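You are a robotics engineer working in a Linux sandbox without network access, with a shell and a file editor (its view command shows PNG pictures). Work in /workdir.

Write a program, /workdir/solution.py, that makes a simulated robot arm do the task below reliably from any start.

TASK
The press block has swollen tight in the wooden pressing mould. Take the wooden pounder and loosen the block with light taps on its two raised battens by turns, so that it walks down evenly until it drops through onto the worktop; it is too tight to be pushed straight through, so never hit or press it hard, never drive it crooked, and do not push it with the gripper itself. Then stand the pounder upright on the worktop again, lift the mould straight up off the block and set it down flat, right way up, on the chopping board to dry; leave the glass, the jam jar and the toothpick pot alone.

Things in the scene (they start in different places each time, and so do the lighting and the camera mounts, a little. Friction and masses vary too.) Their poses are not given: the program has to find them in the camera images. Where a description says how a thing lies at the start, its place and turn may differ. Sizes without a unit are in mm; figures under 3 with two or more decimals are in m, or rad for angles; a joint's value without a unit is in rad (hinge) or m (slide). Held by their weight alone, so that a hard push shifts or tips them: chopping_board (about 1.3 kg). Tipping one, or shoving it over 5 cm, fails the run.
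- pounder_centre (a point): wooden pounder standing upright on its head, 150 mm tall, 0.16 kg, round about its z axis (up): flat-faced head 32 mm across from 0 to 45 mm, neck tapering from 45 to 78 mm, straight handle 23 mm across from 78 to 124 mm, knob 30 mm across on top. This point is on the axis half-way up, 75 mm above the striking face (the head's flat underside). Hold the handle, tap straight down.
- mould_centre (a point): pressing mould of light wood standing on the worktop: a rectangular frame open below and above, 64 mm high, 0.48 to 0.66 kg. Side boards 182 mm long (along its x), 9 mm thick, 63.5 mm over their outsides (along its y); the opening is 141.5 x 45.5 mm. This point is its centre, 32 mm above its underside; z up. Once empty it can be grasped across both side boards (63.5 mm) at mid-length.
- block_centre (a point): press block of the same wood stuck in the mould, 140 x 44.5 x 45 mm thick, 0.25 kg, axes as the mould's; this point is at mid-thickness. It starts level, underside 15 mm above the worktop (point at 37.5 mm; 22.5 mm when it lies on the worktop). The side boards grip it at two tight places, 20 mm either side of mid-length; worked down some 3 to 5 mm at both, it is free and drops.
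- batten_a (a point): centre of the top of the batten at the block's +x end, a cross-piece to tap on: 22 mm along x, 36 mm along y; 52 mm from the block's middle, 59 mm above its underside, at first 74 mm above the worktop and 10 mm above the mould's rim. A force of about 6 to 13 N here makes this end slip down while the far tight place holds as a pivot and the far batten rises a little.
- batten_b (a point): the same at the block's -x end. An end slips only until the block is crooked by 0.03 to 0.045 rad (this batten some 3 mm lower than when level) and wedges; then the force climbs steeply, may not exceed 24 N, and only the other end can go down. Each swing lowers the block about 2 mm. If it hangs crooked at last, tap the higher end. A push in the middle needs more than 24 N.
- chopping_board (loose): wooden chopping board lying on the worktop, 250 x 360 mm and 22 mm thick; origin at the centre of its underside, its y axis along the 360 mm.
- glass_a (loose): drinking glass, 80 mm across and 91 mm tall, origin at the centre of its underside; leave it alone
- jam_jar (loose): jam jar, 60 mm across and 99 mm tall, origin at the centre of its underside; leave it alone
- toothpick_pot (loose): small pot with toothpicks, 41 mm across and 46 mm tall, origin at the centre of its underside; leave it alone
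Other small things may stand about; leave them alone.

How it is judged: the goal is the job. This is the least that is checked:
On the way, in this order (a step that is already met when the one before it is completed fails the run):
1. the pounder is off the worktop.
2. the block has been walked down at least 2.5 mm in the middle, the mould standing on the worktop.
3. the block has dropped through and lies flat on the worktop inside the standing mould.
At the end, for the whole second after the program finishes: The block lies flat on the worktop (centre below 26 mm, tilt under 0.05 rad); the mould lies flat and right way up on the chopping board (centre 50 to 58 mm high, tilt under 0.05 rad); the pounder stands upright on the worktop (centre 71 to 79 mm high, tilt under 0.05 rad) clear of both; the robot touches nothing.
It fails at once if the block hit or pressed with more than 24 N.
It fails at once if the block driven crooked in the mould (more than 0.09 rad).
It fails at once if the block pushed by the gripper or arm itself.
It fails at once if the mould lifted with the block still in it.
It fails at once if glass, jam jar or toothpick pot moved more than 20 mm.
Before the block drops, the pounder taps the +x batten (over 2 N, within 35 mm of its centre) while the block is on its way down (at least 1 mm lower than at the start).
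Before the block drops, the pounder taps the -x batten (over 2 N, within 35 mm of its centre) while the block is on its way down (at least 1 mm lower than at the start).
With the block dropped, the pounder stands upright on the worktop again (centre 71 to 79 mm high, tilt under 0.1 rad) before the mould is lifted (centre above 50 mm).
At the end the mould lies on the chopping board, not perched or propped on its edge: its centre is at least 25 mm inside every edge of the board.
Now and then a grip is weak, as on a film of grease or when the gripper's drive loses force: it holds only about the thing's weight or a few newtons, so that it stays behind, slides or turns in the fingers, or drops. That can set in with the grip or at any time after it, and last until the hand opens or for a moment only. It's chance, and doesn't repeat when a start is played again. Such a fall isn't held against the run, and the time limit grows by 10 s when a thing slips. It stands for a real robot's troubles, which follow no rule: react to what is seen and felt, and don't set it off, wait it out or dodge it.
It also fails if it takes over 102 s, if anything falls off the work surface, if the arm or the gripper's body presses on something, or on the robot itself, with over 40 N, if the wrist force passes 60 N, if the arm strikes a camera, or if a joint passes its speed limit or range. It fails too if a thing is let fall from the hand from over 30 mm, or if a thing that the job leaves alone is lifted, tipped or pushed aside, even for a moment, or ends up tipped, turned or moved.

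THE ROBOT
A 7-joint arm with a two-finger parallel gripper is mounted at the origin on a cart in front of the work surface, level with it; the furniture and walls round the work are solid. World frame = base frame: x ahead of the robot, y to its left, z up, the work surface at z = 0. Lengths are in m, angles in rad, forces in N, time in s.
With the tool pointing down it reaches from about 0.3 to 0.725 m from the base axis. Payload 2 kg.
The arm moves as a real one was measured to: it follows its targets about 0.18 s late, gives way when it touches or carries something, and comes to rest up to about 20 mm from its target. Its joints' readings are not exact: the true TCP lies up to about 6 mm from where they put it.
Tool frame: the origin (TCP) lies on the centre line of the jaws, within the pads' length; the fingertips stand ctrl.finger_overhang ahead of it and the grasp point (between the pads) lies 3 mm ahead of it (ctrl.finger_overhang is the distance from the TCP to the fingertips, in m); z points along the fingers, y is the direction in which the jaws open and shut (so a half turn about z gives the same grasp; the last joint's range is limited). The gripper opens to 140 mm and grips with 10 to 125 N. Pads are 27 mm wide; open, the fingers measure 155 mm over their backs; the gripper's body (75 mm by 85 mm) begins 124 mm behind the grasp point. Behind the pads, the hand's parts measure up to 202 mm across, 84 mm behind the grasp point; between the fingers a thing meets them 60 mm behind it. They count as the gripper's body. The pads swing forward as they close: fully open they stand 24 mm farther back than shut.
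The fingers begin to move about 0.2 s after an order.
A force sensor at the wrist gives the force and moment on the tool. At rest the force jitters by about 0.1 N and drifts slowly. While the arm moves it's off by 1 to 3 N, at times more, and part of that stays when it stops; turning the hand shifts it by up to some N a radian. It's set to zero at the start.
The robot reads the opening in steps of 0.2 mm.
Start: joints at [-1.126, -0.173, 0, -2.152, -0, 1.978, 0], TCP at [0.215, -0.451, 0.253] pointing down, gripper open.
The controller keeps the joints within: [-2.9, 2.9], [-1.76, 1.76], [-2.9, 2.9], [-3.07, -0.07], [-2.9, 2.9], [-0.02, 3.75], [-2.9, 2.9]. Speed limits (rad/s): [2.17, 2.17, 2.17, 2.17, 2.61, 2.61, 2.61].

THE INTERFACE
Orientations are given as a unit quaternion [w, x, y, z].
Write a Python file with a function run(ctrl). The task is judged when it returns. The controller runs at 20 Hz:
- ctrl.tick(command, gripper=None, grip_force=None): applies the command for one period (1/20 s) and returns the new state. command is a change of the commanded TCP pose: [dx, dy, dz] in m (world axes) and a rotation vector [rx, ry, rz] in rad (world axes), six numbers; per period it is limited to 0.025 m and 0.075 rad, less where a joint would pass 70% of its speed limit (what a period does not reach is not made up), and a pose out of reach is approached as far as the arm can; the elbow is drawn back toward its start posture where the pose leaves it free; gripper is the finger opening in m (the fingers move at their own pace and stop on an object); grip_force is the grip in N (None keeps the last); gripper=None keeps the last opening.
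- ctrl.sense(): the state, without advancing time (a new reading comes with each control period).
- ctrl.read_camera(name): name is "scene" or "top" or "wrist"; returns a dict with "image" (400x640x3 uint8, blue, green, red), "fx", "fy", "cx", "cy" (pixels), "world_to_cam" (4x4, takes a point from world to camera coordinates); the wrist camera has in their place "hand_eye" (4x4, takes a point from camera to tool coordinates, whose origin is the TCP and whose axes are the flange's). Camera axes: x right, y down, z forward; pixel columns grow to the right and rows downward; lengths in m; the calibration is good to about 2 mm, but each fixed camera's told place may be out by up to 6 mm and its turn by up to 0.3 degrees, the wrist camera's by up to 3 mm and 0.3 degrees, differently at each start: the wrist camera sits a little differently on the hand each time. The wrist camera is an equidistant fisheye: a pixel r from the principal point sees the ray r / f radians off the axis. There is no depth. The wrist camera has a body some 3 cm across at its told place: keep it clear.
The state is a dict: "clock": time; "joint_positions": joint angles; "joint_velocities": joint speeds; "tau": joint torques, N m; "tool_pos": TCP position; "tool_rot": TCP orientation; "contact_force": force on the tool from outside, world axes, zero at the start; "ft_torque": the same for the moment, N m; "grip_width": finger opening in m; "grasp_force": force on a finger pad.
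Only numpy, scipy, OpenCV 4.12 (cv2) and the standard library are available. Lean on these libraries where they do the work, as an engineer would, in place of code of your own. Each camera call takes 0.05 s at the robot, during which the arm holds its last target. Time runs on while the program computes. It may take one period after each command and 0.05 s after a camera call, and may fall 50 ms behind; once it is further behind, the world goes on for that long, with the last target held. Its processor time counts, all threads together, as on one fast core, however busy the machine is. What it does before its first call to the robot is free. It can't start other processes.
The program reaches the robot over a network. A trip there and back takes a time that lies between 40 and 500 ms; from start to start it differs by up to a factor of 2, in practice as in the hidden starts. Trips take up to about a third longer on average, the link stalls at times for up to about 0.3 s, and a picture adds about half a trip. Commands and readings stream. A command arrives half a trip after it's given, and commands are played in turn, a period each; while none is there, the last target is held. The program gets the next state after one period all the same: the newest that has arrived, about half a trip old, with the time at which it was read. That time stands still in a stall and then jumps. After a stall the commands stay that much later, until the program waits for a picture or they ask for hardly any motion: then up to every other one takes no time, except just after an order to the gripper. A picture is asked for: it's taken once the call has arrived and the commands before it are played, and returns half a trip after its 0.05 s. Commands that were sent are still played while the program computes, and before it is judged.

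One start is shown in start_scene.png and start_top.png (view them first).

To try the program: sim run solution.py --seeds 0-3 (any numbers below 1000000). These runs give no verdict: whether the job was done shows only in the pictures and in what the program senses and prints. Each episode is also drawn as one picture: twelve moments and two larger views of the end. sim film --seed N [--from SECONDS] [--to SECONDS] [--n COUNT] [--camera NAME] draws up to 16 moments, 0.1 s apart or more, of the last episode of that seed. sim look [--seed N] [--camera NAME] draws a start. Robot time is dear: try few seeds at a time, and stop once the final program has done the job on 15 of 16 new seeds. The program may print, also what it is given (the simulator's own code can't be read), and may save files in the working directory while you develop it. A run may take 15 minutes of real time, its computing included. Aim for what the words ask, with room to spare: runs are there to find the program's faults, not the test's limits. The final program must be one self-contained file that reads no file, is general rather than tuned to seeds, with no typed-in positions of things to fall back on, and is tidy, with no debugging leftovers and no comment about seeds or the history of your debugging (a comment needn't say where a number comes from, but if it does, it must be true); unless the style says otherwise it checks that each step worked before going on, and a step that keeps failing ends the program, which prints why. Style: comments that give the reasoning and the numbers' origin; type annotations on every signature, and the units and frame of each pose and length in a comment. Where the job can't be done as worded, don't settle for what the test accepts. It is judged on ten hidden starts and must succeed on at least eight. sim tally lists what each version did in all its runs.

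View /workdir/start_scene.png

View /workdir/start_top.png

```bash
cd /workdir; ls -la; sim --help; sim run --help; sim look --help; sim film --help; nproc; python3 -V
```

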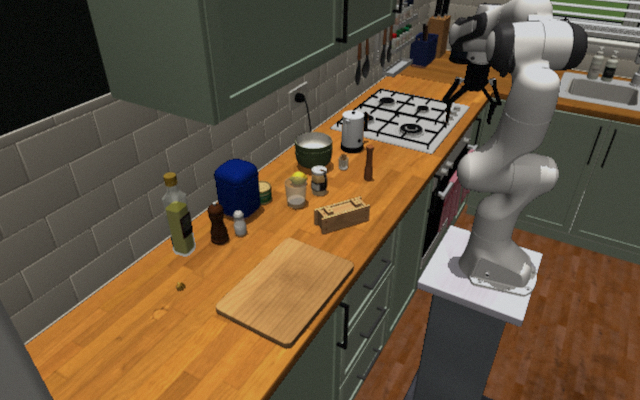

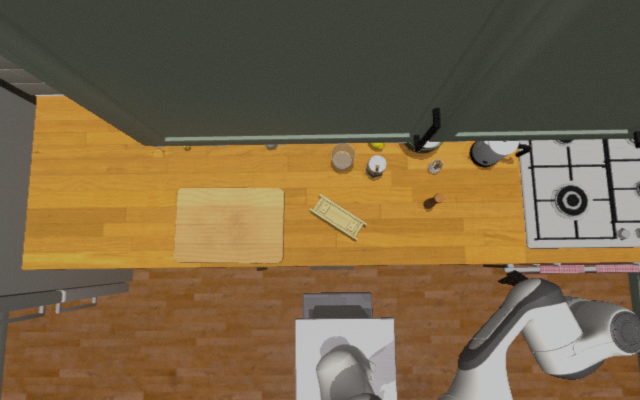

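```text
total 796
drwxr-xr-x  3 agent agent   4096 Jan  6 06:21 .
drwxr-xr-x 23 root  root    4096 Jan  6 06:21 ..
drwxr-xr-x  2 agent agent   4096 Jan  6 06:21 pics
-rw-r--r--  1 agent agent 430737 Jan  1  1970 start_scene.png
-rw-r--r--  1 agent agent 365349 Jan  1  1970 start_top.png
usage: sim [-h] {run,look,film,tally} ...

positional arguments:
  {run,look,film,tally}

options:
  -h, --help            show this help message and exit
usage: sim run [-h] [--seeds SEEDS] [--film] program

positional arguments:
  program

options:
  -h, --help     show this help message and exit
  --seeds SEEDS
  --film
usage: sim look [-h] [--seed SEED] [--camera CAMERA]

options:
  -h, --help       show this help message and exit
  --seed SEED
  --camera CAMERA
usage: sim film [-h] [--seed SEED] [--from START] [--to STOP] [--n N]
                [--camera CAMERA]

options:
  -h, --help       show this help message and exit
  --seed SEED
  --from START
  --to STOP
  --n N
  --camera CAMERA
4
Python 3.13.15
```

```bash
cd /workdir; for s in 0 1 2 3 4 5; do sim look --seed $s --camera top; done; sim look --seed 0 --camera wrist; sim look --seed 1;  ls pics; sim tally; python3 -c "import matplotlib"; pip list 2>/dev/null
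```

```text
picture: /workdir/pics/look_1.png
picture: /workdir/pics/look_2.png
picture: /workdir/pics/look_3.png
picture: /workdir/pics/look_4.png
picture: /workdir/pics/look_5.png
picture: /workdir/pics/look_6.png
picture: /workdir/pics/look_7.png
picture: /workdir/pics/look_8.png
look_1.png
look_2.png
look_3.png
look_4.png
look_5.png
look_6.png
look_7.png
look_8.png
no runs yet
Traceback (most recent call last):
  File "<string>", line 1, in <module>
    import matplotlib
ModuleNotFoundError: No module named 'matplotlib'
```

```bash
cd /workdir; python3 -c "
import cv2,numpy as np
I=[cv2.imread(f'pics/look_{i}.png') for i in range(1,9)]
print([i.shape for i in I])
cv2.imwrite('m.png',np.vstack([np.hstack(I[i:i+2]) for i in range(0,8,2)]))"
```

View /workdir/m.png

```text
[(400, 640, 3), (400, 640, 3), (400, 640, 3), (400, 640, 3), (400, 640, 3), (400, 640, 3), (400, 640, 3), (400, 640, 3)]
```

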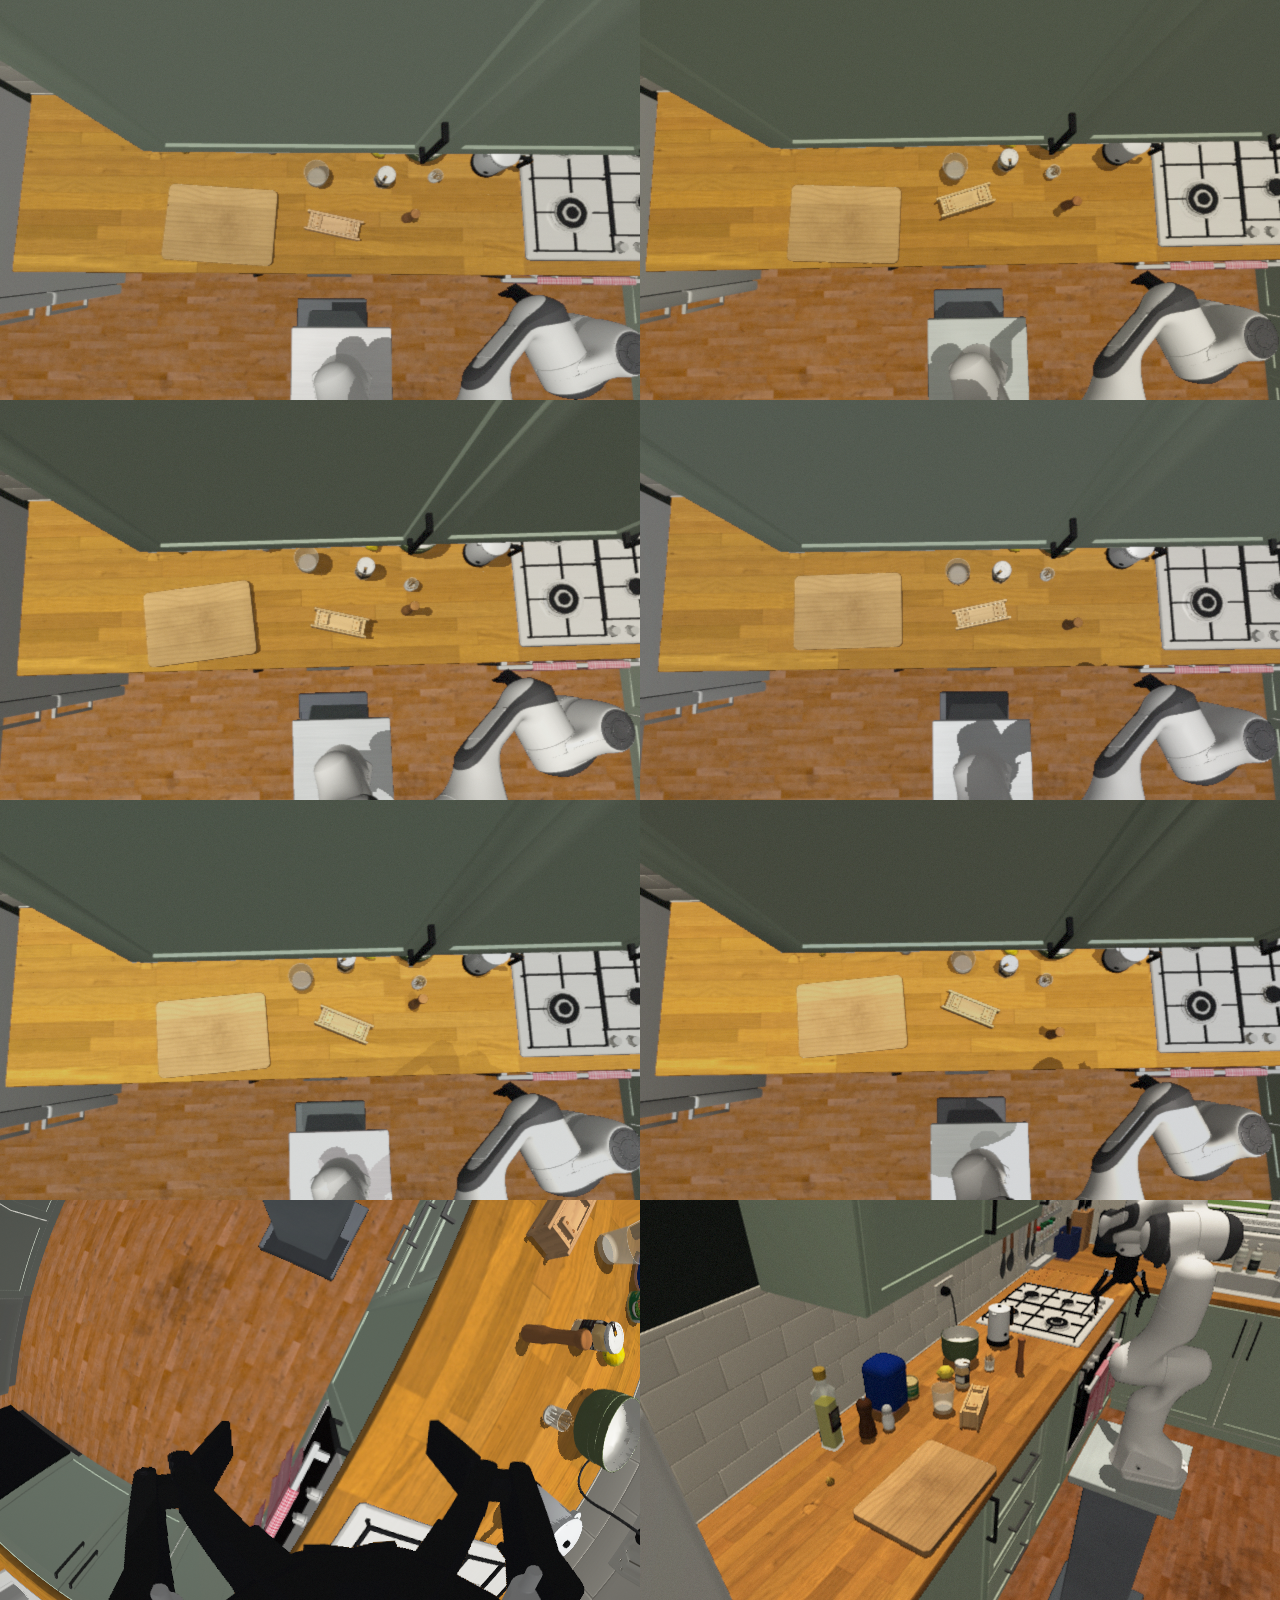

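```bash
cd /workdir; mkdir -p d; cat > probe0.py <<'E'
import numpy as np, pickle, time
def run(ctrl):
    np.set_printoptions(precision=4,suppress=True)
    s=ctrl.sense(); print(s, ctrl.finger_overhang, [a for a in dir(ctrl) if a[0]!='_'])
    D={}
    for n in ("scene","top","wrist"):
        c=ctrl.read_camera(n); D[n]=c
        print(n,{k:v for k,v in c.items() if k!='image'}, ctrl.sense()['clock'])
        if 'world_to_cam' in c: print(np.linalg.inv(c['world_to_cam']))
    D['s']=s
    pickle.dump(D,open('d/p0.pkl','wb'))
E
sim run probe0.py --seeds 0; ls d
```

```text
seed 0: ran (1.91 s)
  peaks (forces smoothed over 0.04 s; joint_speed as a share of its limit): {'wrist_N': 0.07, 'joint_speed': 0.0}
  printed:
    {'clock': 0.0, 'joint_positions': array([-1.126 , -0.1745,  0.    , -2.1558,  0.    ,  1.9784,  0.    ]), 'joint_velocities': array([-0.001 , -0.0002, -0.001 , -0.    ,  0.0003,  0.002 ,  0.0001]), 'tau': array([ -0.0042, -25.5986,  -0.1761,  24.343 ,   0.6484,   2.6811,
            -0.0163]), 'tool_pos': array([ 0.2145, -0.45  ,  0.2518]), 'tool_rot': array([-0.0008,  0.8457, -0.5337, -0.0012]), 'contact_force': array([0., 0., 0.]), 'ft_torque': array([-0.0028, -0.0018, -0.0043]), 'grasp_force': 0.0, 'grip_width': 0.140015} 0.022 ['Unreachable', 'finger_overhang', 'read_camera', 'sense', 'tick']
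    scene {'fx': 475.21599579972735, 'fy': 475.21599579972735, 'cx': 318.1630312042735, 'cy': 201.04804118329557, 'world_to_cam': array([[-0.8849, -0.4654, -0.0209,  0.4867],
           [-0.2511,  0.5142, -0.8201,  0.1609],
           [ 0.3924, -0.7204, -0.5718,  1.4441],
           [ 0.    ,  0.    ,  0.    ,  1.    ]])} 0.1417
    [[-0.8849 -0.2511  0.3924 -0.0956]
     [-0.4654  0.5142 -0.7204  1.1842]
     [-0.0209 -0.8201 -0.5718  0.9679]
     [ 0.      0.      0.      1.    ]]
    top {'fx': 413.005434923299, 'fy': 413.005434923299, 'cx': 317.25960594917433, 'cy': 199.59593312542376, 'world_to_cam': array([[ 0.0026, -1.    ,  0.0021,  0.078 ],
           [-0.9895, -0.0029, -0.1444,  0.5632],
           [ 0.1444, -0.0017, -0.9895,  1.3075],
           [ 0.    ,  0.    ,  0.    ,  1.    ]])} 0.375
    [[ 0.0026 -0.9895  0.1444  0.3683]
     [-1.     -0.0029 -0.0017  0.0818]
     [ 0.0021 -0.1444 -0.9895  1.3749]
     [ 0.      0.      0.      1.    ]]
    wrist {'fx': 309.70691628693146, 'fy': 309.70691628693146, 'cx': 314.84710478034214, 'cy': 194.09332133753352, 'hand_eye': array([[ 0.001 ,  0.9719,  0.2356, -0.0774],
           [-1.    ,  0.0013, -0.0009,  0.0106],
           [-0.0012, -0.2356,  0.9719, -0.2027],
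           [ 0.    ,  0.    ,  0.    ,  1.    ]])} 0.5667
1 run
p0.pkl
```

```bash
cd /workdir; python3 -c "
import cv2,numpy as np,pickle
D=pickle.load(open('d/p0.pkl','rb'))
a=cv2.resize(D['top']['image'][140:280,150:470],None,fx=4,fy=4,interpolation=cv2.INTER_CUBIC)
b=cv2.resize(D['scene']['image'][130:350,150:470],None,fx=4,fy=4,interpolation=cv2.INTER_CUBIC)
cv2.imwrite('m.png',np.vstack([a,b]))
c=D['top'];T=np.linalg.inv(c['world_to_cam'])
for u,v,z in [(415,215,.14),(335,225,.064),(220,225,.022),(317,174,.09),(300,150,.5),(300,150,0),(300,273,0),(305,217,.064),(363,231,.064)]:
  d=T[:3,:3]@[(u-c['cx'])/c['fx'],(v-c['cy'])/c['fy'],1];print(u,v,T[:3,3]+d*(z-T[2,3])/d[2])
"
```

View /workdir/m.png

```text
415 215 [ 0.50260259 -0.21428325  0.14      ]
335 225 [0.47817833 0.02298371 0.064     ]
220 225 [0.4806397  0.39826552 0.022     ]
317 174 [0.63791244 0.0806865  0.09      ]
300 150 [0.60511214 0.11823228 0.5       ]
300 150 [0.74041918 0.13904325 0.        ]
300 273 [0.32557331 0.13544906 0.        ]
305 217 [0.50345457 0.11853796 0.064     ]
363 231 [ 0.45935733 -0.06580646  0.064     ]
```

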